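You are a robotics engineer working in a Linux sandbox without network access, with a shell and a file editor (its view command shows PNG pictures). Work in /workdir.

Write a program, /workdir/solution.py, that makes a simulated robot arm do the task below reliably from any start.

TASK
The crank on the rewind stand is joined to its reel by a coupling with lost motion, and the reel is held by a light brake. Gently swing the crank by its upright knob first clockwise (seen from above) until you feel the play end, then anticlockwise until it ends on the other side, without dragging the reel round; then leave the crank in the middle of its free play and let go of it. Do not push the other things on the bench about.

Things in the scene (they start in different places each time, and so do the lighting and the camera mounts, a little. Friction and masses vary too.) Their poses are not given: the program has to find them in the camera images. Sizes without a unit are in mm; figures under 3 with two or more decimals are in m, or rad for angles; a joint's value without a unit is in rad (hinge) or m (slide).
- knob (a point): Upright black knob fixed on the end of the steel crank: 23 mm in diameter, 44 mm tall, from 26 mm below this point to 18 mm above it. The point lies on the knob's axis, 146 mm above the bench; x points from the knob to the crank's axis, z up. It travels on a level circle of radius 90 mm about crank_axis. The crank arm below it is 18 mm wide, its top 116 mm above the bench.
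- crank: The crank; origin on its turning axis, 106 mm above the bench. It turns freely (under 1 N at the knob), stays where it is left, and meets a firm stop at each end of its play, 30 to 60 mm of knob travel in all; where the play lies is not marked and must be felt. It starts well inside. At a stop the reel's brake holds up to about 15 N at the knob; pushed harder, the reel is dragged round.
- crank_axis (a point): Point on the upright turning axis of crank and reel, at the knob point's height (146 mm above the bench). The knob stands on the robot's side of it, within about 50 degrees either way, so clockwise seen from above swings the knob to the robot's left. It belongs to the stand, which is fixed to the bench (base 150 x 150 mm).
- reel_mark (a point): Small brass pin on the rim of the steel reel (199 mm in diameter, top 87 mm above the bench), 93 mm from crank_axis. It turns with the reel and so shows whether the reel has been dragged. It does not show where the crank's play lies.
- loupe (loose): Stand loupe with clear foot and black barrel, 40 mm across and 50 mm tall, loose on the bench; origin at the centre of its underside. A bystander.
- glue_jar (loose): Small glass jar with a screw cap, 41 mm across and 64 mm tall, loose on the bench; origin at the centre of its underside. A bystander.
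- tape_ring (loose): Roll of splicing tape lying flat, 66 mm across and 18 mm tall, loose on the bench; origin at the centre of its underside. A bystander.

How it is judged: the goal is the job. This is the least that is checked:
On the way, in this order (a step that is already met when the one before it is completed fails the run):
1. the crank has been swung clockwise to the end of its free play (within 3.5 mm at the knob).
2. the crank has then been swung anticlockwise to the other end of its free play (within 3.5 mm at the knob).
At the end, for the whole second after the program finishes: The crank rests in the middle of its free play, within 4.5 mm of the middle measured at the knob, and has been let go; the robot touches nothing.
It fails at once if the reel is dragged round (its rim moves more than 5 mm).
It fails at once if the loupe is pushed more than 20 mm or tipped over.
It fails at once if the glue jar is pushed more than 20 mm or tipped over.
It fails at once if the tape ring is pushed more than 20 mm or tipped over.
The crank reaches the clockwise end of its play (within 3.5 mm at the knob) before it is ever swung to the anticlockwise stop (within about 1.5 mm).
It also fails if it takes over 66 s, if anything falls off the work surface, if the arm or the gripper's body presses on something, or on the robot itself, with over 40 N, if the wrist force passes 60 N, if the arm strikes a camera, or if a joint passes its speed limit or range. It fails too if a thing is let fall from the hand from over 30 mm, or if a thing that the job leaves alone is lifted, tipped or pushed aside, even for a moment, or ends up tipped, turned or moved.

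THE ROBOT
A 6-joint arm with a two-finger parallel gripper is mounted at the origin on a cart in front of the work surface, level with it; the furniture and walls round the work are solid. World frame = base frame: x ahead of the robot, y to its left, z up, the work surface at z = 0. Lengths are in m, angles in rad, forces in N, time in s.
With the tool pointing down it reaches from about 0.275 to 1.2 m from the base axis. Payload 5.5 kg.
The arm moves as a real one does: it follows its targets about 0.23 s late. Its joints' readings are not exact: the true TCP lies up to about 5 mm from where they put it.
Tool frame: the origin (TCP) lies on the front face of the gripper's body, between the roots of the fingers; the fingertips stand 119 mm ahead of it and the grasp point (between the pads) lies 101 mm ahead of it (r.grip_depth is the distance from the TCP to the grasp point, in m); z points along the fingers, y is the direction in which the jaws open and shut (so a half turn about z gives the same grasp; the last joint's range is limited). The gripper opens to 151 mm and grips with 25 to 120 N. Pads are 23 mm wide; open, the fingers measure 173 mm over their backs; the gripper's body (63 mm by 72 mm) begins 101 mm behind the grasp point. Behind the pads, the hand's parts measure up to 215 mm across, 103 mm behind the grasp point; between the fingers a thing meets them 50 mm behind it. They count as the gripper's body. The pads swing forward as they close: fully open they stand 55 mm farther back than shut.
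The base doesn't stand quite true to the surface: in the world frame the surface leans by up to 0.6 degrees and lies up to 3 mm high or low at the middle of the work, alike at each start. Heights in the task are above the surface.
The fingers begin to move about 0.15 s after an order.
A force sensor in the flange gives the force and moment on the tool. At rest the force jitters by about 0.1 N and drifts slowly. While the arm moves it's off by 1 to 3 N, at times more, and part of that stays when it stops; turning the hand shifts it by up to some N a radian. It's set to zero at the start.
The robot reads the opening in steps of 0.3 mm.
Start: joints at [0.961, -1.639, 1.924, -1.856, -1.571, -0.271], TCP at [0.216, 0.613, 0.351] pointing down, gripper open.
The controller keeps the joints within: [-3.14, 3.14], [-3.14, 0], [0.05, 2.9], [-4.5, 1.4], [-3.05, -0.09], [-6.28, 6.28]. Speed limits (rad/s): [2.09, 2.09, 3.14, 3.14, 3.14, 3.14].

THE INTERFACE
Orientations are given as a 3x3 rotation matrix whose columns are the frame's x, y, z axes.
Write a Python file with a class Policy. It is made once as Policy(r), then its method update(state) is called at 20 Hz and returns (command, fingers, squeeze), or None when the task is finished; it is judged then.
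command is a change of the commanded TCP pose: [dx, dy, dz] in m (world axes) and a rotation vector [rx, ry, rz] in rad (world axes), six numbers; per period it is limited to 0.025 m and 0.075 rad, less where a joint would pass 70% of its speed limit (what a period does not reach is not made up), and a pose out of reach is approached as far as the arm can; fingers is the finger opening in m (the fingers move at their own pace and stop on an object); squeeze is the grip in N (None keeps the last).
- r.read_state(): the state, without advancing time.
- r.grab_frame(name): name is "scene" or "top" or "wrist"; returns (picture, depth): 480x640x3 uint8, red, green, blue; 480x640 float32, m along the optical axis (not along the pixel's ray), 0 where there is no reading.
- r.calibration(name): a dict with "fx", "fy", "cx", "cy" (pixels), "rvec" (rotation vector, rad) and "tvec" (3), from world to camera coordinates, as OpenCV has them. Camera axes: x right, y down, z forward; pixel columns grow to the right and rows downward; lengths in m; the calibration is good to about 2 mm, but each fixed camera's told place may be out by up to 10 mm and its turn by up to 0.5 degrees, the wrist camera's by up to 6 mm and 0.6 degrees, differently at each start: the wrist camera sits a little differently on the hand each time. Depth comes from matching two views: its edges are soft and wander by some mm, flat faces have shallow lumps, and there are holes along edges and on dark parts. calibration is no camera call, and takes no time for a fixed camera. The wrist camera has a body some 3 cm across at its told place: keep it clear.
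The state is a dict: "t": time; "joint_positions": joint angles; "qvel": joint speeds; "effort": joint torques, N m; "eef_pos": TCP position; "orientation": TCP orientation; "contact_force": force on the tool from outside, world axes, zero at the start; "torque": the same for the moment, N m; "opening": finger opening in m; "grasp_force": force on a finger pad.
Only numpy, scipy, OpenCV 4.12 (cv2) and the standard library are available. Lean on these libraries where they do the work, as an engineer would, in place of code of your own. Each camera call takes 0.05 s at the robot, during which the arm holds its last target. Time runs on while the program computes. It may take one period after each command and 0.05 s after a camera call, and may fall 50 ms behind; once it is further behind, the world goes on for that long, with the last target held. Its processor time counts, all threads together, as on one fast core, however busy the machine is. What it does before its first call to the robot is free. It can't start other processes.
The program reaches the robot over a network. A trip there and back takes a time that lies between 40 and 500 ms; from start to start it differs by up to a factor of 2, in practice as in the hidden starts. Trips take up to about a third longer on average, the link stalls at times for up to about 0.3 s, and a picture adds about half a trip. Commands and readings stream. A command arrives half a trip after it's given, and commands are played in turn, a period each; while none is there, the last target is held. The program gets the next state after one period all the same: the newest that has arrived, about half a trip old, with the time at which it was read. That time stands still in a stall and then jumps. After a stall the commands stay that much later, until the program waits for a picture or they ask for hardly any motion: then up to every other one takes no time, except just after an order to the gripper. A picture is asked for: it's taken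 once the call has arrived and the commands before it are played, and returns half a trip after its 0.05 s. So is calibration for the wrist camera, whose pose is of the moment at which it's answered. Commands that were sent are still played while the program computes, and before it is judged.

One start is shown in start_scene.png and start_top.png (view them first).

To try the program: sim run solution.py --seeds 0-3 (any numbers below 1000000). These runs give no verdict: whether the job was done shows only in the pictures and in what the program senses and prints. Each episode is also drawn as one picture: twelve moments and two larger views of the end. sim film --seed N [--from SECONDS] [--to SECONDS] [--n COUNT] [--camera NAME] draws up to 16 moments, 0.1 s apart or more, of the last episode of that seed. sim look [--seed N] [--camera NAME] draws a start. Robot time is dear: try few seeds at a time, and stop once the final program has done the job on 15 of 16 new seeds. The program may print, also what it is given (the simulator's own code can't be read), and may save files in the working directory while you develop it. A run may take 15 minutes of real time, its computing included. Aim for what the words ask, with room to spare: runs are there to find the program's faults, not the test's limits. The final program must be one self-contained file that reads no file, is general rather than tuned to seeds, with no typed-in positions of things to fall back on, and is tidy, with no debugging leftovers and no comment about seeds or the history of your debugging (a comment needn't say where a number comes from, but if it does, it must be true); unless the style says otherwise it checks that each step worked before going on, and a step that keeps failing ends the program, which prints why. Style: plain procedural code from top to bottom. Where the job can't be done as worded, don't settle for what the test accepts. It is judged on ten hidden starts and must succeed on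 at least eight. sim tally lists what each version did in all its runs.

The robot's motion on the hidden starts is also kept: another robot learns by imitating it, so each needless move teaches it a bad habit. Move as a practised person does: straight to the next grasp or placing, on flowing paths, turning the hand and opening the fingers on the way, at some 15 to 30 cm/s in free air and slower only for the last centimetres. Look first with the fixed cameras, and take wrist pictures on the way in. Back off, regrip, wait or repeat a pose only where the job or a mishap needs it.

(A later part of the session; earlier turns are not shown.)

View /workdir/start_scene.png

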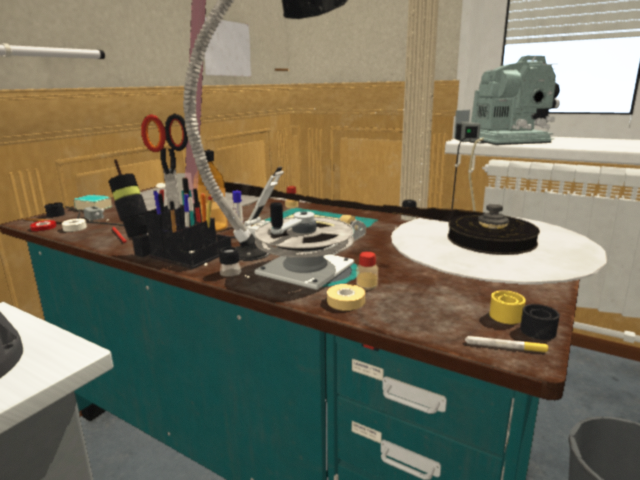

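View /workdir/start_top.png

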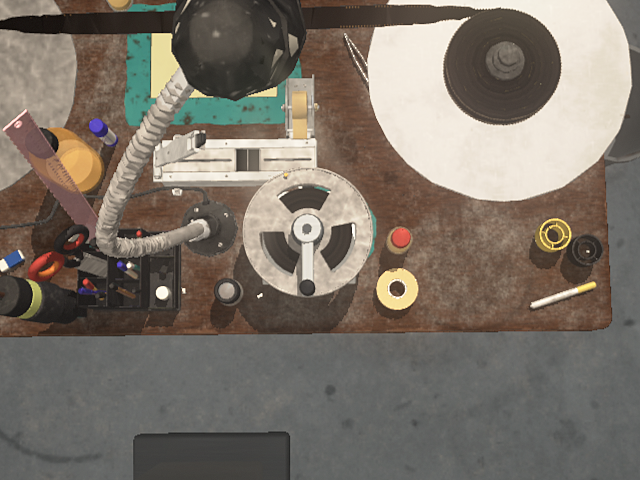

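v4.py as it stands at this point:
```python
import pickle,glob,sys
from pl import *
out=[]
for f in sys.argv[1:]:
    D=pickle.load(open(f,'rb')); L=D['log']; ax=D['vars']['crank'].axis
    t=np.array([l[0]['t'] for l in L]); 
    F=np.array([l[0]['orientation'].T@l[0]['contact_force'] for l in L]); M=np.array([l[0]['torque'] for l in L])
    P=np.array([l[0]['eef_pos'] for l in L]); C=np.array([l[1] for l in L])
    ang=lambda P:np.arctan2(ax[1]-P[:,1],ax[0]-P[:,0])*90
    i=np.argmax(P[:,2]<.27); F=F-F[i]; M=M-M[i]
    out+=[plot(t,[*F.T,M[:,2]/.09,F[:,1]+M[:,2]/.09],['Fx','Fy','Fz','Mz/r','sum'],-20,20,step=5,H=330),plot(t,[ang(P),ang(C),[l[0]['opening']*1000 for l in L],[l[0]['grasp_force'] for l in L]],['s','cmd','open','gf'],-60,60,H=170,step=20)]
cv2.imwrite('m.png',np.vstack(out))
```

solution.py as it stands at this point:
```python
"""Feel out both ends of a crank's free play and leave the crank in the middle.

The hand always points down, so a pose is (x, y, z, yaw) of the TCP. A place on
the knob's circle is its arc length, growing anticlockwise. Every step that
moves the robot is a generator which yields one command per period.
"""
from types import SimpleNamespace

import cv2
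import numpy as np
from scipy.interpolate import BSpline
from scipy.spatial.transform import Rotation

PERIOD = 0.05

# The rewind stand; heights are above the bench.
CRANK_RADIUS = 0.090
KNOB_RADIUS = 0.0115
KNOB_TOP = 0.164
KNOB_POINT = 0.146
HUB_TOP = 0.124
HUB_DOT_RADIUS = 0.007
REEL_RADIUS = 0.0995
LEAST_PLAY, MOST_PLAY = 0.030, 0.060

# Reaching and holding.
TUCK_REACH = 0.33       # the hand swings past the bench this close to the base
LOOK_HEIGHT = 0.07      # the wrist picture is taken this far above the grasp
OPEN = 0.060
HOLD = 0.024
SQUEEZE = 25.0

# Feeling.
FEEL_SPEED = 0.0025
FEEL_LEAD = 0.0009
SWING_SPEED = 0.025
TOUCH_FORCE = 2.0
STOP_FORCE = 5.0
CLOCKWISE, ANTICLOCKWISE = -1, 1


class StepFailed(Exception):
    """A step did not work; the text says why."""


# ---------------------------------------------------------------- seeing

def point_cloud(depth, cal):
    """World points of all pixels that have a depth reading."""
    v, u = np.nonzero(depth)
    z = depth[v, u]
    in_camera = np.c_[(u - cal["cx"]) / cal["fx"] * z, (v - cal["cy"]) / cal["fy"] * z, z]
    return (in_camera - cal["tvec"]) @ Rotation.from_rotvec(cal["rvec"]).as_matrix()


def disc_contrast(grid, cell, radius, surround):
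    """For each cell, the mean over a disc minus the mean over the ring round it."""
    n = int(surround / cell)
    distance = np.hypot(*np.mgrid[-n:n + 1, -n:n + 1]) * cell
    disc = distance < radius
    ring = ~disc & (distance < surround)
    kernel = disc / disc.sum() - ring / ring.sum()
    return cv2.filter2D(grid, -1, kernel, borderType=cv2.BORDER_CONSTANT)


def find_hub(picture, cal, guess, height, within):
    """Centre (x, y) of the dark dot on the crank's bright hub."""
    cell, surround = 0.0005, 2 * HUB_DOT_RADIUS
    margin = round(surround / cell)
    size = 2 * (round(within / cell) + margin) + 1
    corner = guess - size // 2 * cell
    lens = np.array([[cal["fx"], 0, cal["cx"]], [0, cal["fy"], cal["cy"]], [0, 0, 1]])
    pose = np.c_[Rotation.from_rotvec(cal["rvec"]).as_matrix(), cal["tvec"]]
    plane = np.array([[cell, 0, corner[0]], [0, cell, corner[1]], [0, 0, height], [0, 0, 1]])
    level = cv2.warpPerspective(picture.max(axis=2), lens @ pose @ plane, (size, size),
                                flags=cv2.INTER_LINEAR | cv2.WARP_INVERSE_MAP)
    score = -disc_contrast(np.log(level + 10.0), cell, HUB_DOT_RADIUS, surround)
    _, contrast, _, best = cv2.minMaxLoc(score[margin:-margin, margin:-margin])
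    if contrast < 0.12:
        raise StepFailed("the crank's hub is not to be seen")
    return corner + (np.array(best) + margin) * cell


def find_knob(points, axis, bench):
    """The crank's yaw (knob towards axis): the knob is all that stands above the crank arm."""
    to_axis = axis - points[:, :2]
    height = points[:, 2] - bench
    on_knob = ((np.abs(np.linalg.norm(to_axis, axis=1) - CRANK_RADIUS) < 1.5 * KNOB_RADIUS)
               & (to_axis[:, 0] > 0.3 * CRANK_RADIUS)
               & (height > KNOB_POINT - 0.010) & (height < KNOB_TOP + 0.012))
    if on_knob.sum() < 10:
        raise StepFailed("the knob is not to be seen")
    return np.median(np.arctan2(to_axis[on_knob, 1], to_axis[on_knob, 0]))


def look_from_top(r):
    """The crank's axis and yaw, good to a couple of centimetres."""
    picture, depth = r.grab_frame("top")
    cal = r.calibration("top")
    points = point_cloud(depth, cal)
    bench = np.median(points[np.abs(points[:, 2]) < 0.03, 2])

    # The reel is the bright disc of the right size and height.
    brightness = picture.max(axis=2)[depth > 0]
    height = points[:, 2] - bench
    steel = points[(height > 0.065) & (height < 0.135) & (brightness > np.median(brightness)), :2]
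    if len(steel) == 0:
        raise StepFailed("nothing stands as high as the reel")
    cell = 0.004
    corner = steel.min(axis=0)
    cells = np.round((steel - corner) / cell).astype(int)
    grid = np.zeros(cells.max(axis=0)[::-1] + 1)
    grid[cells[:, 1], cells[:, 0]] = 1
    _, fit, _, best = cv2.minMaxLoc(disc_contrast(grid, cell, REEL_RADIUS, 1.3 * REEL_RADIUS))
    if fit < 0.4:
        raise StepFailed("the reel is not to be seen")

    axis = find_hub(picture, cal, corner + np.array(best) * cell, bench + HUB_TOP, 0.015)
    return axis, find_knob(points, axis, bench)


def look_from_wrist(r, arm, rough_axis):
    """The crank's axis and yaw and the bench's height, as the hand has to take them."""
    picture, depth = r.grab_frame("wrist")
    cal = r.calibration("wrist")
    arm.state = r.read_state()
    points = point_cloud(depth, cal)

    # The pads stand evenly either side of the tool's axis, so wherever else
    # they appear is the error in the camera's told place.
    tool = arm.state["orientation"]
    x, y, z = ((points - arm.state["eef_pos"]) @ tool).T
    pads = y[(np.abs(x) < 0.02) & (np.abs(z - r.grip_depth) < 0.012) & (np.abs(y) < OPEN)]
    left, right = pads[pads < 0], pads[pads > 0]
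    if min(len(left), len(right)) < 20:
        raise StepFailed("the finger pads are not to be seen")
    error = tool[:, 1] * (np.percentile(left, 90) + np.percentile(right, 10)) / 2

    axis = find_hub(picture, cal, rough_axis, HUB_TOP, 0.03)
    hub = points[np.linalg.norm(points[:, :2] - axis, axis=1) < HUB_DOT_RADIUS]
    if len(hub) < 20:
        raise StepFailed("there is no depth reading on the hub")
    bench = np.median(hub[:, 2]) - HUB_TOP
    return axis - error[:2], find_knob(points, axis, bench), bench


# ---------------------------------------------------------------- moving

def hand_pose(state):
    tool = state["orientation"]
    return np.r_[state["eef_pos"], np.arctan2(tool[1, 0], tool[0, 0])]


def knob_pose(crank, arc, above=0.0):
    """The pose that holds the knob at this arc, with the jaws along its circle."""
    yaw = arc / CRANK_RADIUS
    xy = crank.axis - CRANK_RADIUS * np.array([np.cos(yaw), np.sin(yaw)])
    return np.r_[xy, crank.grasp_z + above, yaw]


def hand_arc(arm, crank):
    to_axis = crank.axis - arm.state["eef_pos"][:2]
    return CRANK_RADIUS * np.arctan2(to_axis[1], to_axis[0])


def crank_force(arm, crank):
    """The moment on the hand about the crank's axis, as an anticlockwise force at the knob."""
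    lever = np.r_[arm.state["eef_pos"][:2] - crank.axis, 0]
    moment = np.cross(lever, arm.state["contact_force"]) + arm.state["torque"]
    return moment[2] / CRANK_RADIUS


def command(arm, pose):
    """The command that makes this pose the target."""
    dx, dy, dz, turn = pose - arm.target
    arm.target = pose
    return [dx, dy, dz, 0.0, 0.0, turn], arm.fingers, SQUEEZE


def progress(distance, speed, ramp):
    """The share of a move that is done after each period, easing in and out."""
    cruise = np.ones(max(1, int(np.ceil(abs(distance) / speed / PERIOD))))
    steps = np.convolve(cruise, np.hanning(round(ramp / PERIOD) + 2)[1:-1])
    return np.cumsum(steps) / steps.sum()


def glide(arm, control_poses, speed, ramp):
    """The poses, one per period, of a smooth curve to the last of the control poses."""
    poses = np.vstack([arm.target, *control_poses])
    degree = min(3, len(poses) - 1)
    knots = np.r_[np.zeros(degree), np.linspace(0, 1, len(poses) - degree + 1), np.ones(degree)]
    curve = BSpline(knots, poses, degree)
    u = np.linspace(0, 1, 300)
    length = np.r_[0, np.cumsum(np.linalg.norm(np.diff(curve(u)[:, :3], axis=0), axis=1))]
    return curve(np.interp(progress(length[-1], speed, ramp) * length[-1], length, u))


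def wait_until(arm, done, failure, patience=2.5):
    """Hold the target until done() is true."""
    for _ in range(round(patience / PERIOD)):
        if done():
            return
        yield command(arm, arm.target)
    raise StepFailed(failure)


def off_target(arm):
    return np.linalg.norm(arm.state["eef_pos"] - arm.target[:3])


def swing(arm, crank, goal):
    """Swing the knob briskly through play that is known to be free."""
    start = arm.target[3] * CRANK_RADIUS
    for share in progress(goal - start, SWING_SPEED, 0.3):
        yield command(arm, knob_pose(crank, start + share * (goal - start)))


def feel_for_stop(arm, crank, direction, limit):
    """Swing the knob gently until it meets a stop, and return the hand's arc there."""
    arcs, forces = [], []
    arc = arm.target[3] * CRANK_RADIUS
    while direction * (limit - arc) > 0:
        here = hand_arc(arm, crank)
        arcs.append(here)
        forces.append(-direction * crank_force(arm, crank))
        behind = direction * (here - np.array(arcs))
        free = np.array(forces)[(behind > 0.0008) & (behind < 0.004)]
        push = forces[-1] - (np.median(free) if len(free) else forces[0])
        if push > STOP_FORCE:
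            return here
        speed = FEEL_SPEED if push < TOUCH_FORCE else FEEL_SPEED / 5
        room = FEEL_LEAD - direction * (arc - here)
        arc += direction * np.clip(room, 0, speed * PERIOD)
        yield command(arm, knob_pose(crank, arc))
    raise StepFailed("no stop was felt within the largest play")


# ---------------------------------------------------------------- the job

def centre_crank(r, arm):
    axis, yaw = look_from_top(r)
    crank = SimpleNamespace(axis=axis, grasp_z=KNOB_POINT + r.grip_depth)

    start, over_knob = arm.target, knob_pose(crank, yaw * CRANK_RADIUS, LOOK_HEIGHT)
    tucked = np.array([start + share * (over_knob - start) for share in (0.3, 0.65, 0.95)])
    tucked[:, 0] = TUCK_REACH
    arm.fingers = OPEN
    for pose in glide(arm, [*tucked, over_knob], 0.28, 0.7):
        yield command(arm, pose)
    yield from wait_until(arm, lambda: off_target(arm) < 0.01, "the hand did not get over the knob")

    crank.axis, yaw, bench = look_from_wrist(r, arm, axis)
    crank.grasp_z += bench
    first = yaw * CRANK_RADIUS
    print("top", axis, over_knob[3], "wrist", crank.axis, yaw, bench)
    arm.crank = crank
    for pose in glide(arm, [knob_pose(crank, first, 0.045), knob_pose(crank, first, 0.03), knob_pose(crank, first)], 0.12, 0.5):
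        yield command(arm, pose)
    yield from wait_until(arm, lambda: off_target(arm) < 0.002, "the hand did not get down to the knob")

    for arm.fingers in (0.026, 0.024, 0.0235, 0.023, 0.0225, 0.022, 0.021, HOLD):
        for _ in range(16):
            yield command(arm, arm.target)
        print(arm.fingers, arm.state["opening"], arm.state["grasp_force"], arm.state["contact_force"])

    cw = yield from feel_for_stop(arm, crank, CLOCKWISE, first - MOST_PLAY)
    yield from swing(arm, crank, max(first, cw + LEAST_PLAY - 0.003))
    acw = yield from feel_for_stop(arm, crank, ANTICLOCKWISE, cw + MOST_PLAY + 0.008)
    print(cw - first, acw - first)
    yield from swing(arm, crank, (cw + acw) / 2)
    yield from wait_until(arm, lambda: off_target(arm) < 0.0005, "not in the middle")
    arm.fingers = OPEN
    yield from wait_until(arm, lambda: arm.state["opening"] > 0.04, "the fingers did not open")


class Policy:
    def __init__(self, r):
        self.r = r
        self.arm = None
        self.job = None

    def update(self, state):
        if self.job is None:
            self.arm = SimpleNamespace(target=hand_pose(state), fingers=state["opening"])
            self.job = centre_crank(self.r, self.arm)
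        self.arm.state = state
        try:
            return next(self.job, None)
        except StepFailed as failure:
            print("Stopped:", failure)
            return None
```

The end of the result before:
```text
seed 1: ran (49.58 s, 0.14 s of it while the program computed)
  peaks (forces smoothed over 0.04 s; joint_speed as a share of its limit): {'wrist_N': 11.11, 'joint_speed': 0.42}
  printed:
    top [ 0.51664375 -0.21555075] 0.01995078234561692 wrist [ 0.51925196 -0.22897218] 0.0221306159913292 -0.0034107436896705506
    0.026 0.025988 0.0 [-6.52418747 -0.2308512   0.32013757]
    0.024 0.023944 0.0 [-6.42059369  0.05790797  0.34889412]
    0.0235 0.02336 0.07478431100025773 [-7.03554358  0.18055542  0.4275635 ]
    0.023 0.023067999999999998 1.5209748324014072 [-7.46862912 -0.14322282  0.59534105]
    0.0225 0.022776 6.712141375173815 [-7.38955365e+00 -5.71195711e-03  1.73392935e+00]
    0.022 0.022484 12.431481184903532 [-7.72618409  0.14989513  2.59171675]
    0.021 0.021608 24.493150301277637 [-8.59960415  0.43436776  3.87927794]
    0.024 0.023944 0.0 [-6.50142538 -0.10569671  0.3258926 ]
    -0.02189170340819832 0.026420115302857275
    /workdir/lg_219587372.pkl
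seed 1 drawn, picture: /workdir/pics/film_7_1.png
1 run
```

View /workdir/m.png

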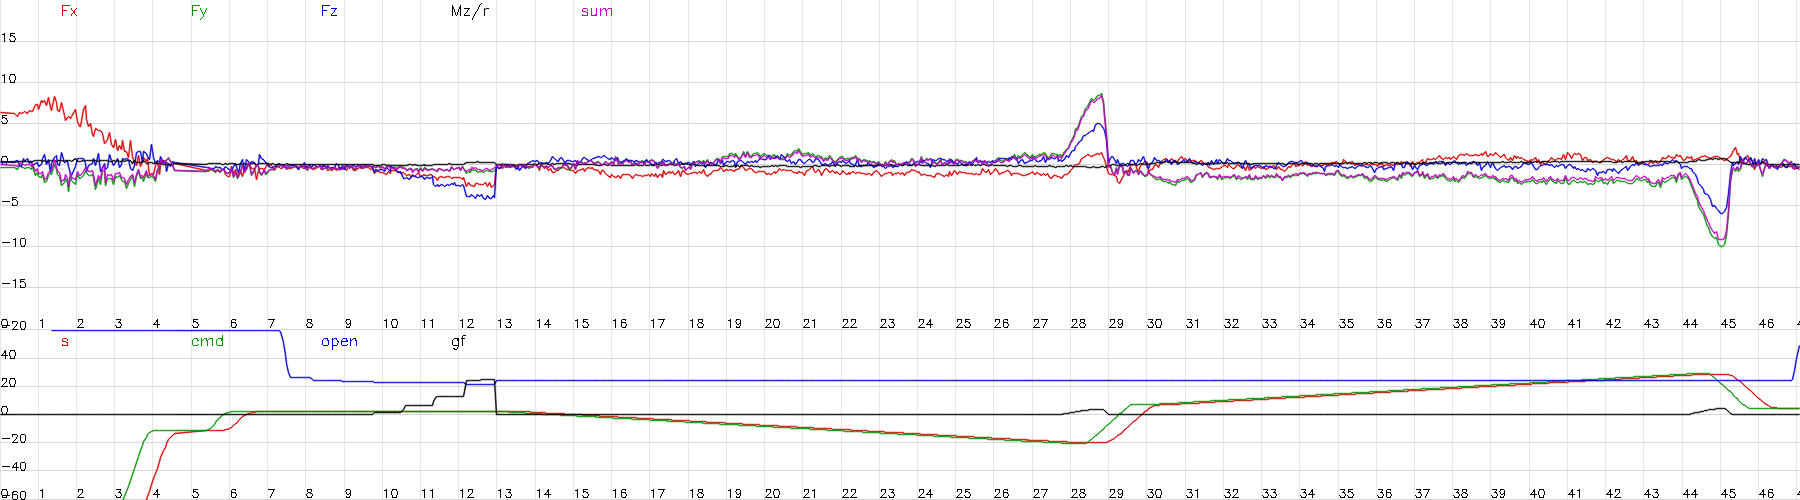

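```bash
cd /workdir; cat > v5.py <<'E'
import pickle,sys,numpy as np
D=pickle.load(open(sys.argv[1],'rb')); L=D['log']; ax=D['vars']['crank'].axis
ang=lambda p:np.arctan2(ax[1]-p[1],ax[0]-p[0])*90
for a in sys.argv[2:]:
  t0,t1,k=map(float,a.split(','))
  for st,c,f in [l for l in L if t0<l[0]['t']<t1][::int(k)]:
    print('%.2f cmd %.2f at %.2f'%(st['t'],ang(c),ang(st['eef_pos'])),(st['orientation'].T@st['contact_force']).round(1),'%.2f %.2f'%(st['opening']*1e3,st['grasp_force']))
  print()
E
python3 v5.py lg_219587372.pkl 13,27,14 27.4,30.5,1 43.7,47,2
```

```text
13.05 cmd 1.99 at 2.00 [-6.8  0.3 -0.6] 23.94 0.00
13.76 cmd 1.02 at 1.92 [-6.7  0.1 -0.6] 23.94 0.00
14.44 cmd -0.03 at 0.87 [-7.2  0.1  0.8] 23.94 0.19
15.14 cmd -1.13 at -0.23 [-7.   0.6 -0. ] 23.94 0.18
15.84 cmd -2.18 at -1.28 [-7.3  0.7  0.7] 23.94 0.18
16.55 cmd -3.26 at -2.36 [-7.9  0.4  0.3] 23.94 0.18
17.25 cmd -4.33 at -3.43 [-7.5  0.3  0. ] 23.94 0.18
17.93 cmd -5.36 at -4.46 [-7.4 -0.4 -0. ] 23.94 0.18
18.63 cmd -6.43 at -5.53 [-7.1  0.5 -0. ] 23.94 0.18
19.35 cmd -7.54 at -6.64 [-6.8  1.   0.3] 23.94 0.18
20.05 cmd -8.60 at -7.70 [-7.5  1.5  0.4] 23.94 0.18
20.75 cmd -9.65 at -8.75 [-7.2  1.9  0.2] 23.94 0.18
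21.45 cmd -10.74 at -9.84 [-7.2  1.3  0. ] 23.94 0.18
22.15 cmd -11.80 at -10.90 [-7.5  1.  -0.1] 23.94 0.18
22.84 cmd -12.85 at -11.95 [-7.2  0.7 -0.5] 23.94 0.18
23.56 cmd -13.93 at -13.03 [-7.5  0.4 -0.2] 23.94 0.18
24.24 cmd -15.00 at -14.10 [-7.6  1.1 -0.1] 23.94 0.18
24.96 cmd -16.07 at -15.17 [-7.   0.4 -0. ] 23.94 0.18
25.66 cmd -17.14 at -16.25 [-7.5  0.9  0.1] 23.94 0.18
26.35 cmd -18.22 at -17.32 [-7.   1.1  0.3] 23.94 0.18

27.44 cmd -19.75 at -18.85 [-7.8  1.1  0.4] 23.94 0.18
27.50 cmd -19.86 at -18.96 [-7.9  1.6  0.6] 23.94 0.18
27.55 cmd -19.95 at -19.05 [-7.6  1.7  0.6] 23.94 0.18
27.60 cmd -20.04 at -19.14 [-7.6  1.5  0.5] 23.94 0.18
27.65 cmd -20.10 at -19.20 [-7.8  1.6  0.9] 23.94 0.18
27.69 cmd -20.16 at -19.26 [-7.7  1.4  0.2] 23.94 0.18
27.73 cmd -20.22 at -19.32 [-7.8  1.6  0.5] 23.94 0.18
27.77 cmd -20.27 at -19.37 [-8.   1.3  0.1] 23.94 0.18
27.86 cmd -20.38 at -19.48 [-7.4  1.9  0.4] 23.94 0.49
27.91 cmd -20.42 at -19.52 [-7.5  2.2  0.9] 23.94 0.69
27.96 cmd -20.45 at -19.55 [-7.3  2.4  0.7] 23.94 0.92
28.01 cmd -20.48 at -19.61 [-7.   3.1  1.1] 23.94 1.16
28.06 cmd -20.50 at -19.65 [-6.8  3.5  1.5] 23.94 1.42
28.10 cmd -20.53 at -19.69 [-6.4  4.   1.6] 23.94 1.63
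28.14 cmd -20.55 at -19.73 [-6.3  4.7  2. ] 23.94 1.84
28.19 cmd -20.58 at -19.77 [-6.2  4.7  2.3] 23.94 2.07
28.24 cmd -20.60 at -19.81 [-6.2  5.5  2.6] 23.94 2.29
28.29 cmd -20.63 at -19.86 [-5.6  6.2  2.7] 23.94 2.52
28.34 cmd -20.56 at -19.90 [-5.5  6.4  3.3] 23.94 2.75
28.39 cmd -20.29 at -19.93 [-5.3  7.2  3.3] 23.94 2.94
28.44 cmd -19.68 at -19.96 [-5.1  7.4  3.5] 23.94 3.11
28.51 cmd -18.75 at -19.99 [-5.2  7.9  3.6] 23.94 3.30
28.54 cmd -17.61 at -20.02 [-5.3  8.4  3.9] 23.94 3.38
28.59 cmd -16.41 at -20.03 [-5.2  8.1  3.9] 23.94 3.49
28.66 cmd -15.20 at -20.05 [-5.1  8.4  4.6] 23.94 3.63
28.70 cmd -14.00 at -20.06 [-5.   8.7  4.8] 23.94 3.70
28.76 cmd -12.79 at -20.09 [-5.   8.7  4.8] 23.94 3.80
28.81 cmd -11.59 at -20.08 [-4.8  9.   4.6] 23.94 3.77
28.86 cmd -10.38 at -19.98 [-5.4  8.   4.2] 23.94 3.52
28.90 cmd -9.17 at -19.89 [-5.6  6.5  4. ] 23.94 3.02
28.95 cmd -7.97 at -19.67 [-6.5  4.   2.8] 23.94 1.76
29.00 cmd -6.76 at -19.33 [-7.4  0.1 -0.1] 23.94 0.03
29.06 cmd -5.56 at -18.62 [-7.5  0.2  0.6] 23.94 0.00
29.10 cmd -4.35 at -17.93 [-7.5 -0.6  0.7] 23.94 0.21
29.16 cmd -3.15 at -16.80 [-7.6 -0.9  0.5] 23.94 0.23
29.20 cmd -1.94 at -15.93 [-7.8 -0.  -0. ] 23.94 0.23
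29.24 cmd -0.74 at -15.01 [-8.3 -0.7  0.4] 23.94 0.23
29.29 cmd 0.47 at -13.88 [-8.6  0.2 -0.2] 23.94 0.23
29.35 cmd 1.68 at -12.53 [-7.9  0.2 -0. ] 23.94 0.23
29.39 cmd 2.88 at -11.54 [-7.6 -0.6 -0.1] 23.94 0.23
29.46 cmd 4.09 at -9.97 [-7.  -0.4 -0.4] 23.94 0.23
29.48 cmd 5.23 at -9.36 [-7.4 -1.  -0.4] 23.94 0.23
29.55 cmd 6.16 at -7.77 [-6.7 -0.9 -0.2] 23.94 0.22
29.58 cmd 6.76 at -6.97 [-6.4 -0.   0.3] 23.94 0.22
29.66 cmd 7.04 at -5.17 [-6.2 -0.7  0.3] 23.94 0.22
29.71 cmd 7.10 at -3.96 [-6.3 -0.4 -0.2] 23.94 0.22
29.75 cmd 7.10 at -2.96 [-7.  -0.4  0.1] 23.94 0.22
29.79 cmd 7.10 at -1.95 [-7.2 -0.9  0.4] 23.94 0.22
29.84 cmd 7.10 at -0.75 [-6.4 -0.5  0.2] 23.94 0.21
29.90 cmd 7.10 at 0.66 [-6.2 -0.9  0.8] 23.94 0.21
29.95 cmd 7.10 at 1.85 [-5.9 -1.1  0.5] 23.94 0.21
30.01 cmd 7.10 at 3.18 [-6.  -1.  -0.6] 23.94 0.20
30.05 cmd 7.10 at 4.02 [-7.3 -0.5 -0.7] 23.94 0.20
30.09 cmd 7.10 at 4.77 [-6.8 -0.9 -0.1] 23.94 0.20
30.16 cmd 7.10 at 5.67 [-6.8 -1.1  0.1] 23.94 0.19
30.20 cmd 7.10 at 6.07 [-6.4 -1.3  0.6] 23.94 0.18
30.26 cmd 7.23 at 6.45 [-6.3 -1.5  0.3] 23.94 0.18
30.31 cmd 7.35 at 6.66 [-6.6 -1.5  0.3] 23.94 0.18
30.35 cmd 7.48 at 6.79 [-6.1 -1.4  0.1] 23.94 0.18
30.37 cmd 7.60 at 6.82 [-6.  -1.5  0.1] 23.94 0.17
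30.44 cmd 7.73 at 6.95 [-5.6 -1.8  0.1] 23.94 0.17

43.75 cmd 28.20 at 27.30 [-5.4 -1.3  0.4] 23.94 0.21
43.84 cmd 28.34 at 27.44 [-5.1 -1.8  0.2] 23.94 0.21
43.95 cmd 28.51 at 27.61 [-5.1 -0.8 -0.2] 23.94 0.21
44.03 cmd 28.64 at 27.74 [-5.8 -1.2 -0.4] 23.94 0.21
44.14 cmd 28.80 at 27.90 [-5.3 -1.2 -0.4] 23.94 0.21
44.25 cmd 28.94 at 28.04 [-5.3 -2.4 -0.7] 23.94 0.64
44.35 cmd 29.04 at 28.14 [-5.6 -3.6 -1.5] 23.94 1.22
44.43 cmd 29.09 at 28.22 [-5.5 -4.7 -2.5] 23.94 1.70
44.55 cmd 29.14 at 28.32 [-5.3 -5.8 -3.2] 23.94 2.39
44.66 cmd 29.10 at 28.41 [-5.5 -7.1 -3.9] 23.94 3.02
44.75 cmd 28.19 at 28.48 [-5.6 -8.  -4.5] 23.94 3.48
44.84 cmd 26.05 at 28.53 [-5.3 -8.7 -5.2] 23.94 3.88
44.96 cmd 23.56 at 28.59 [-5.3 -9.4 -5.8] 23.94 4.26
45.06 cmd 21.07 at 28.62 [-5.6 -9.6 -6.2] 23.94 4.45
45.15 cmd 18.58 at 28.52 [-5.6 -8.3 -5.4] 23.94 3.82
45.26 cmd 16.09 at 28.00 [-5.3 -1.8 -1.3] 23.94 0.45
45.35 cmd 13.60 at 26.83 [-4.5 -0.3 -0.4] 23.94 0.16
45.45 cmd 11.11 at 24.86 [-5.  -0.1  0.1] 23.94 0.22
45.52 cmd 8.62 at 23.36 [-5.9 -0.3  0.8] 23.94 0.22
45.66 cmd 6.19 at 19.99 [-5.5  0.3  0.6] 23.94 0.22
45.76 cmd 4.61 at 17.54 [-5.7  0.8  0.3] 23.94 0.22
45.86 cmd 4.26 at 15.07 [-6.1 -0.1 -0.2] 23.94 0.22
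45.95 cmd 4.26 at 12.78 [-6.   0.1 -0.4] 23.94 0.22
46.05 cmd 4.26 at 10.30 [-6.3 -0.3 -0.1] 23.94 0.21
46.15 cmd 4.26 at 7.96 [-5.9 -0.2  0.3] 23.94 0.21
46.26 cmd 4.26 at 6.05 [-6.5  0.4 -0.5] 23.94 0.19
46.34 cmd 4.26 at 5.21 [-6.4  0.3 -0.2] 23.94 0.18
46.46 cmd 4.26 at 4.64 [-6.4 -0.1 -0.4] 23.94 0.18
46.53 cmd 4.26 at 4.48 [-6.5  0.3 -0.4] 23.94 0.17
46.65 cmd 4.26 at 4.37 [-6.4  0.9 -0.1] 23.94 0.17
46.75 cmd 4.26 at 4.33 [-6.4  0.7 -0.5] 23.94 0.17
46.85 cmd 4.26 at 4.31 [-6.5  0.7 -0.1] 23.94 0.17
46.95 cmd 4.26 at 4.28 [-6.8  0.  -0. ] 31.54 0.00
```

```bash
cd /workdir; cat > solution.py <<'E'
"""Feel out both ends of a crank's free play and leave the crank in the middle.

The knob is held loosely between the pads. That puts no strain on the crank,
makes the stops feel softer, and lets the pad that pushes read the push.

The hand always points down, so a pose is (x, y, z, yaw) of the TCP. A place on
the knob's circle is its arc length, growing anticlockwise. Every step that
moves the robot is a generator which yields one command per period.
"""
from types import SimpleNamespace

import cv2
import numpy as np
from scipy.interpolate import BSpline
from scipy.spatial.transform import Rotation

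PERIOD = 0.05
ATTEMPTS = 3
CLOCKWISE, ANTICLOCKWISE = -1, 1

# The rewind stand; heights are above the bench.
CRANK_RADIUS = 0.090
KNOB_RADIUS = 0.0115
KNOB_POINT = 0.146
KNOB_TOP = 0.164
REEL_RADIUS = 0.0995
REEL_TOP = 0.087
HUB_RADIUS = 0.024
DOT_RADIUS = 0.007      # the dark screw head in the middle of the hub
DOT_TOP = 0.125
LEAST_PLAY, MOST_PLAY = 0.030, 0.060

# Reaching and holding.
TUCK_REACH = 0.33       # the hand passes in front of the base this close, clear of the bench
LOOK_HEIGHT = 0.065     # wrist pictures are taken this far above the grasp
OPEN = 0.060
SLACK = 0.001           # room that the pads leave the knob
HOLD = 2 * KNOB_RADIUS + SLACK
SQUEEZE = 25.0
TRAVEL_SPEED = 0.28
NEAR_SPEED = 0.15
SWING_SPEED = 0.035

# Feeling. What has been commanded when a stop is felt is still carried out, at
# about 6 N per mm, so the lead is what keeps the push below the brake's 15 N.
FEEL_SPEED = 0.0027
FEEL_LEAD = 0.0014
DRAG_FORCE = 0.05       # less than it takes to move the free crank
TOUCH_FORCE = 1.5       # more than it takes to move the free crank
STOP_FORCE = 3.5
SNAG_FORCE = 12.0       # at the wrist, when the pads do not account for it
MARGIN = 0.003          # allowance on measured places of the knob


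class StepFailed(Exception):
    """A step did not work; the text says why."""


# ---------------------------------------------------------------- seeing

def point_cloud(depth, cal):
    """World points of all pixels that have a depth reading."""
    v, u = np.nonzero(depth)
    z = depth[v, u]
    in_camera = np.c_[(u - cal["cx"]) / cal["fx"] * z, (v - cal["cy"]) / cal["fy"] * z, z]
    return (in_camera - cal["tvec"]) @ Rotation.from_rotvec(cal["rvec"]).as_matrix()


def disc_contrast(grid, cell, radius, surround):
    """For each cell, the mean over a disc minus the mean over the ring round it."""
    n = int(surround / cell)
    distance = np.hypot(*np.mgrid[-n:n + 1, -n:n + 1]) * cell
    disc = distance < radius
    ring = ~disc & (distance < surround)
    kernel = disc / disc.sum() - ring / ring.sum()
    return cv2.filter2D(grid, -1, kernel, borderType=cv2.BORDER_CONSTANT)


def find_disc(points, radius, cell, name):
    """Centre (x, y) of the disc that the points fill best, seen from above."""
    if len(points):
        corner = points[:, :2].min(axis=0)
        columns, rows = np.round((points[:, :2] - corner) / cell).astype(int).T
        grid = np.zeros((rows.max() + 1, columns.max() + 1))
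        grid[rows, columns] = 1
        _, fit, _, best = cv2.minMaxLoc(disc_contrast(grid, cell, radius, 1.3 * radius))
        if fit > 0.35:
            return corner + np.array(best) * cell
    raise StepFailed(f"the {name} is not to be seen")


def find_axis(picture, points, cal, guess, bench):
    """The crank's axis (x, y): the raised hub by its depth, then the dark dot on it."""
    near = points[np.linalg.norm(points[:, :2] - guess, axis=1) < 2.5 * HUB_RADIUS]
    raised = near[near[:, 2] - bench > (REEL_TOP + DOT_TOP) / 2 - 0.003]
    hub = find_disc(raised, HUB_RADIUS, 0.002, "crank's hub")

    # Redraw the picture as a level map of the hub's top.
    cell, size, border = 0.0005, 89, 28
    corner = hub - size // 2 * cell
    lens = np.array([[cal["fx"], 0, cal["cx"]], [0, cal["fy"], cal["cy"]], [0, 0, 1]])
    pose = np.c_[Rotation.from_rotvec(cal["rvec"]).as_matrix(), cal["tvec"]]
    plane = np.array([[cell, 0, corner[0]], [0, cell, corner[1]],
                      [0, 0, bench + DOT_TOP], [0, 0, 1]])
    level = cv2.warpPerspective(picture.max(axis=2), lens @ pose @ plane, (size, size),
                                flags=cv2.INTER_LINEAR | cv2.WARP_INVERSE_MAP)
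    darkness = -disc_contrast(np.log(level + 10.0), cell, DOT_RADIUS, border * cell)
    _, contrast, _, best = cv2.minMaxLoc(darkness[border:-border, border:-border])
    dot = corner + (np.array(best) + border) * cell
    return dot if contrast > 0.1 else hub


def find_knob(points, axis, bench):
    """The knob's arc: it is all that stands so high on the near side of its circle."""
    height = points[:, 2] - bench
    to_axis = axis - points[(height > KNOB_POINT - 0.010) & (height < KNOB_TOP + 0.012), :2]
    on_circle = np.abs(np.linalg.norm(to_axis, axis=1) - CRANK_RADIUS) < 1.5 * KNOB_RADIUS
    to_axis = to_axis[on_circle & (to_axis[:, 0] > 0.3 * CRANK_RADIUS)]
    if len(to_axis) < 10:
        raise StepFailed("the knob is not to be seen")
    return CRANK_RADIUS * np.median(np.arctan2(to_axis[:, 1], to_axis[:, 0]))


def look_from_top(r):
    """The crank's axis and the knob's arc, good to a couple of centimetres."""
    picture, depth = r.grab_frame("top")
    cal = r.calibration("top")
    points = point_cloud(depth, cal)
    bench = np.median(points[np.abs(points[:, 2]) < 0.03, 2])
    brightness = picture.max(axis=2)[depth > 0]
    height = points[:, 2] - bench
    steel = (height > REEL_TOP - 0.022) & (height < KNOB_POINT) & (brightness > np.median(brightness))
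    reel = find_disc(points[steel], REEL_RADIUS, 0.004, "reel")
    axis = find_axis(picture, points, cal, reel, bench)
    return axis, find_knob(points, axis, bench)


def look_from_wrist(r, guess):
    """The crank's axis, the knob's arc and the bench's height, as the hand has to take them."""
    picture, depth = r.grab_frame("wrist")
    cal = r.calibration("wrist")
    state = r.read_state()
    points = point_cloud(depth, cal)

    # The pads stand evenly either side of the tool's axis, so where their middle
    # appears is the sideways error in the camera's told place.
    tool = state["orientation"]
    x, y, z = ((points - state["eef_pos"]) @ tool).T
    pads = y[(np.abs(x) < 0.02) & (np.abs(z - r.grip_depth) < 0.012) & (np.abs(y) < OPEN)]
    left, right = pads[pads < 0], pads[pads > 0]
    if min(len(left), len(right)) < 20:
        raise StepFailed("the finger pads are not to be seen")
    error = tool[:2, 1] * (np.percentile(left, 90) + np.percentile(right, 10)) / 2

    axis = find_axis(picture, points, cal, guess, 0.0)
    dot = points[np.linalg.norm(points[:, :2] - axis, axis=1) < DOT_RADIUS]
    if len(dot) < 10:
        raise StepFailed("there is no depth reading on the hub")
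    bench = np.median(dot[:, 2]) - DOT_TOP
    return axis - error, find_knob(points, axis, bench), bench


def look(view, *args):
    """What the view shows, taking another picture if one does not do."""
    for _ in range(ATTEMPTS - 1):
        try:
            return view(*args)
        except StepFailed as failure:
            print("Looking again:", failure)
    return view(*args)


# ---------------------------------------------------------------- moving

def hand_pose(state):
    tool = state["orientation"]
    return np.r_[state["eef_pos"], np.arctan2(tool[1, 0], tool[0, 0])]


def knob_pose(crank, arc, above=0.0):
    """The pose that holds the knob at this arc, with the jaws along its circle."""
    yaw = arc / CRANK_RADIUS
    xy = crank.axis - CRANK_RADIUS * np.array([np.cos(yaw), np.sin(yaw)])
    return np.r_[xy, crank.grasp_z + above, yaw]


def arc_of(crank, position):
    to_axis = crank.axis - position[:2]
    return CRANK_RADIUS * np.arctan2(to_axis[1], to_axis[0])


def off_target(arm):
    return np.linalg.norm(arm.state["eef_pos"] - arm.target[:3])


def check_no_snag(arm, unloaded):
    if np.linalg.norm(arm.state["contact_force"] - unloaded) > SNAG_FORCE:
        raise StepFailed("the hand is pressing on something other than with its pads")


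def command(arm, pose):
    """The command that makes this pose the target."""
    dx, dy, dz, turn = pose - arm.target
    arm.target = pose
    return np.array([dx, dy, dz, 0.0, 0.0, turn]), arm.fingers, SQUEEZE


def progress(distance, speed, ramp):
    """The share of a move that is done after each period, easing in and out."""
    cruise = np.ones(max(1, int(np.ceil(abs(distance) / speed / PERIOD))))
    steps = np.convolve(cruise, np.hanning(round(ramp / PERIOD) + 2)[1:-1])
    return np.cumsum(steps) / steps.sum()


def glide(arm, control_poses, speed, ramp):
    """Move along a smooth curve that is drawn towards the poses and ends at the last."""
    poses = np.vstack([arm.target, *control_poses])
    degree = min(3, len(poses) - 1)
    knots = np.r_[np.zeros(degree), np.linspace(0, 1, len(poses) - degree + 1), np.ones(degree)]
    curve = BSpline(knots, poses, degree)
    u = np.linspace(0, 1, 300)
    length = np.r_[0, np.cumsum(np.linalg.norm(np.diff(curve(u)[:, :3], axis=0), axis=1))]
    for pose in curve(np.interp(progress(length[-1], speed, ramp) * length[-1], length, u)):
        yield command(arm, pose)


def wait_until(arm, done, failure):
    """Hold the target until done() is true, for three seconds at most."""
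    for _ in range(round(3.0 / PERIOD)):
        if done():
            return
        yield command(arm, arm.target)
    raise StepFailed(failure)


def swing(arm, crank, goal):
    """Swing the knob briskly through play that is known to be free."""
    start = arc_of(crank, arm.target)
    for share in progress(goal - start, SWING_SPEED, 0.3):
        yield command(arm, knob_pose(crank, start + share * (goal - start)))


def creep(arm, crank, direction, free_to, limit, force):
    """Swing the knob gently until it takes this force to push it.

    The play is known to be free as far as the arc free_to. Returns the hand's
    arc when the force is felt, or None if the hand reaches the limit first.
    """
    arc = arc_of(crank, arm.target)
    deadline = arm.state["t"] + 5.0 + 2 * abs(limit - arc) / FEEL_SPEED
    while arm.state["t"] < deadline:
        here = arc_of(crank, arm.state["eef_pos"])
        push = 0.0
        # Readings come late: those from the way to free_to may be of the other stop.
        if direction * (here - free_to) > -MARGIN:
            push = 2 * arm.state["grasp_force"]     # it reads half of a push on one pad
            if push > force:
                return here
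            check_no_snag(arm, crank.unloaded)
        if direction * (here - limit) > 0:
            return None
        speed = FEEL_SPEED if push < TOUCH_FORCE else FEEL_SPEED / 5
        lead = min(direction * (arc - here), direction * (arc - free_to))
        arc += direction * np.clip(FEEL_LEAD - lead, 0, speed * PERIOD)
        yield command(arm, knob_pose(crank, arc))
    raise StepFailed("the hand does not get on along the knob's circle")


# ---------------------------------------------------------------- the steps

def reach_over_knob(arm, crank, arc):
    """Sweep round close to the base, turning and half closing the hand on the way."""
    start, over_knob = arm.target, knob_pose(crank, arc, LOOK_HEIGHT)
    high = np.r_[over_knob[:2], max(start[2], over_knob[2]), over_knob[3]]
    tucked = np.array([start + share * (high - start) for share in (0.3, 0.65, 0.95)])
    tucked[:, 0] = TUCK_REACH
    arm.fingers = OPEN
    yield from glide(arm, [*tucked, high, over_knob], TRAVEL_SPEED, 0.7)
    yield from wait_until(arm, lambda: off_target(arm) < 0.010, "the hand did not get over the knob")


def let_go(arm):
    """Open the fingers and lift them clear of the knob."""
    arm.fingers = OPEN
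    yield from wait_until(arm, lambda: arm.state["opening"] > HOLD + 0.003, "the fingers did not open")
    yield from glide(arm, [arm.target + [0, 0, LOOK_HEIGHT, 0]], NEAR_SPEED, 0.4)
    yield from wait_until(arm, lambda: off_target(arm) < 0.005, "the hand did not come away")


def take_knob(r, arm, crank):
    """From above, get the knob between the pads and start it clockwise. Returns its arc."""
    for _ in range(ATTEMPTS):
        crank.axis, arc, bench = look(look_from_wrist, r, crank.axis)
        crank.grasp_z = bench + KNOB_POINT + r.grip_depth
        crank.unloaded = r.read_state()["contact_force"]
        heights = (0.7 * LOOK_HEIGHT, 0.5 * LOOK_HEIGHT, 0.0)
        yield from glide(arm, [knob_pose(crank, arc, h) for h in heights], NEAR_SPEED, 0.6)
        arm.fingers = HOLD
        yield from wait_until(arm, lambda: off_target(arm) < 0.001 and arm.state["opening"] < HOLD + SLACK,
                              "the fingers did not close round the knob")
        if (yield from creep(arm, crank, CLOCKWISE, arc, arc - MARGIN, DRAG_FORCE)) is not None:
            return arc
        print("The knob is not felt between the pads.")
        yield from let_go(arm)
    raise StepFailed("the knob could not be taken")


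def feel_for_stop(arm, crank, direction, free_to, limit):
    """The hand's arc at the end of the play in this direction."""
    stop = yield from creep(arm, crank, direction, free_to, limit, STOP_FORCE)
    if stop is None:
        raise StepFailed("no stop was felt within the largest play")
    return stop


def centre_crank(r, arm):
    axis, arc = look(look_from_top, r)
    crank = SimpleNamespace(axis=axis, grasp_z=KNOB_POINT + r.grip_depth)
    yield from reach_over_knob(arm, crank, arc)
    start = yield from take_knob(r, arm, crank)

    first_stop = yield from feel_for_stop(arm, crank, CLOCKWISE, start, start - MOST_PLAY)
    free_to = max(start, first_stop + LEAST_PLAY - MARGIN)
    yield from swing(arm, crank, free_to)
    second_stop = yield from feel_for_stop(arm, crank, ANTICLOCKWISE, free_to,
                                           first_stop + MOST_PLAY + 2 * MARGIN)
    play = second_stop - first_stop - SLACK
    if play < LEAST_PLAY - MARGIN:
        raise StepFailed(f"the play felt, {1000 * play:.0f} mm, is too small to be true")

    middle = (first_stop + second_stop) / 2
    for _ in range(ATTEMPTS):
        # The knob trails the hand by half the slack.
        direction = np.sign(middle - arc_of(crank, arm.target))
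        yield from swing(arm, crank, middle + direction * SLACK / 2)
        yield from wait_until(arm, lambda: off_target(arm) < 0.0015, "the hand did not get to the middle")
        yield from let_go(arm)
        _, arc, _ = look(look_from_wrist, r, crank.axis)
        print(f"Play {1000 * play:.1f} mm; the knob is seen {1000 * (arc - middle):+.1f} mm from its middle.")
        if abs(arc - middle) < MARGIN:
            return
        yield from take_knob(r, arm, crank)
    raise StepFailed("the crank does not stay in the middle")


def job(r, arm):
    """Centre the crank; if a step fails, say why and leave the knob alone."""
    try:
        yield from centre_crank(r, arm)
    except StepFailed as failure:
        print("Stopped:", failure)
        if arm.fingers == HOLD:
            arm.fingers = OPEN
            yield from glide(arm, [arm.target + [0, 0, LOOK_HEIGHT, 0]], NEAR_SPEED, 0.8)


class Policy:
    def __init__(self, r):
        state = r.read_state()
        self.arm = SimpleNamespace(state=state, target=hand_pose(state), fingers=state["opening"])
        self.job = job(r, self.arm)

    def update(self, state):
        self.arm.state = state
        return next(self.job, None)
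E
sed -i 's/g=s.job.gi_frame/g=s.job.gi_yieldfrom.gi_frame if s.job.gi_yieldfrom is not None else None/' logger.txt
cat > t2.py <<'E'
import pickle,glob,time
from solution import *
class R:
    grip_depth=.1007
    def __init__(s,f,c,st=None): s.f,s.c,s.st=f,c,st
    def grab_frame(s,n): return s.f
    def calibration(s,n): return s.c
    def read_state(s): return s.st
for f in sorted(glob.glob('cap_*.pkl')):
    d=pickle.load(open(f,'rb')); t=time.time(); print(look_from_top(R(d['top'],d['top_c'])),time.time()-t)
for f in sorted(glob.glob('ex_*.pkl')):
    d=pickle.load(open(f,'rb')); im,z,c,st=d['w1']; t=time.time(); print(look_from_wrist(R((im,z),c,st),d['est'][0]),time.time()-t)
E
python3 t2.py; cat solution.py logger.txt > dev.py; sim run dev.py --seeds 1-3; python3 v4.py $(ls lg_*.pkl|tail -3)
```

View /workdir/m.png

```text
(array([ 0.50226125, -0.34140247]), np.float64(-0.024508818761926694)) 0.08598709106445312
(array([ 0.51686887, -0.215709  ]), np.float64(0.00163154136683453)) 0.06937313079833984
(array([ 0.51907263, -0.32319765]), np.float64(-0.003883198930979)) 0.06348776817321777
(array([ 0.53534486, -0.32902196]), np.float64(0.012661484151523066)) 0.06175374984741211
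(array([ 0.5188624 , -0.22887043]), np.float64(0.002022230796570595), np.float64(-0.004583173558222853)) 0.06594157218933105
(array([ 0.52445742, -0.33100939]), np.float64(0.012505806381783644), np.float64(-0.003535066118690741)) 0.059807777404785156
seed 1: ran (33.65 s, 0.06 s of it while the program computed)
  peaks (forces smoothed over 0.04 s; joint_speed as a share of its limit): {'wrist_N': 12.03, 'joint_speed': 0.43}
  printed:
    Play 47.0 mm; the knob is seen -0.6 mm from its middle.
    /workdir/lg_219765500.pkl
seed 2: ran (37.52 s, 0.18 s of it while the program computed)
  peaks (forces smoothed over 0.04 s; joint_speed as a share of its limit): {'wrist_N': 13.5, 'joint_speed': 0.43}
  printed:
    Play 47.7 mm; the knob is seen +1.1 mm from its middle.
    /workdir/lg_219768999.pkl
seed 3: ran (29.63 s)
  peaks (forces smoothed over 0.04 s; joint_speed as a share of its limit): {'wrist_N': 11.65, 'joint_speed': 0.43}
  printed:
    Play 44.9 mm; the knob is seen -0.5 mm from its middle.
    /workdir/lg_219762910.pkl
seed 1 drawn, picture: /workdir/pics/film_10_1.png
seed 2 drawn, picture: /workdir/pics/film_10_2.png
seed 3 drawn, picture: /workdir/pics/film_10_3.png
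3 run
```

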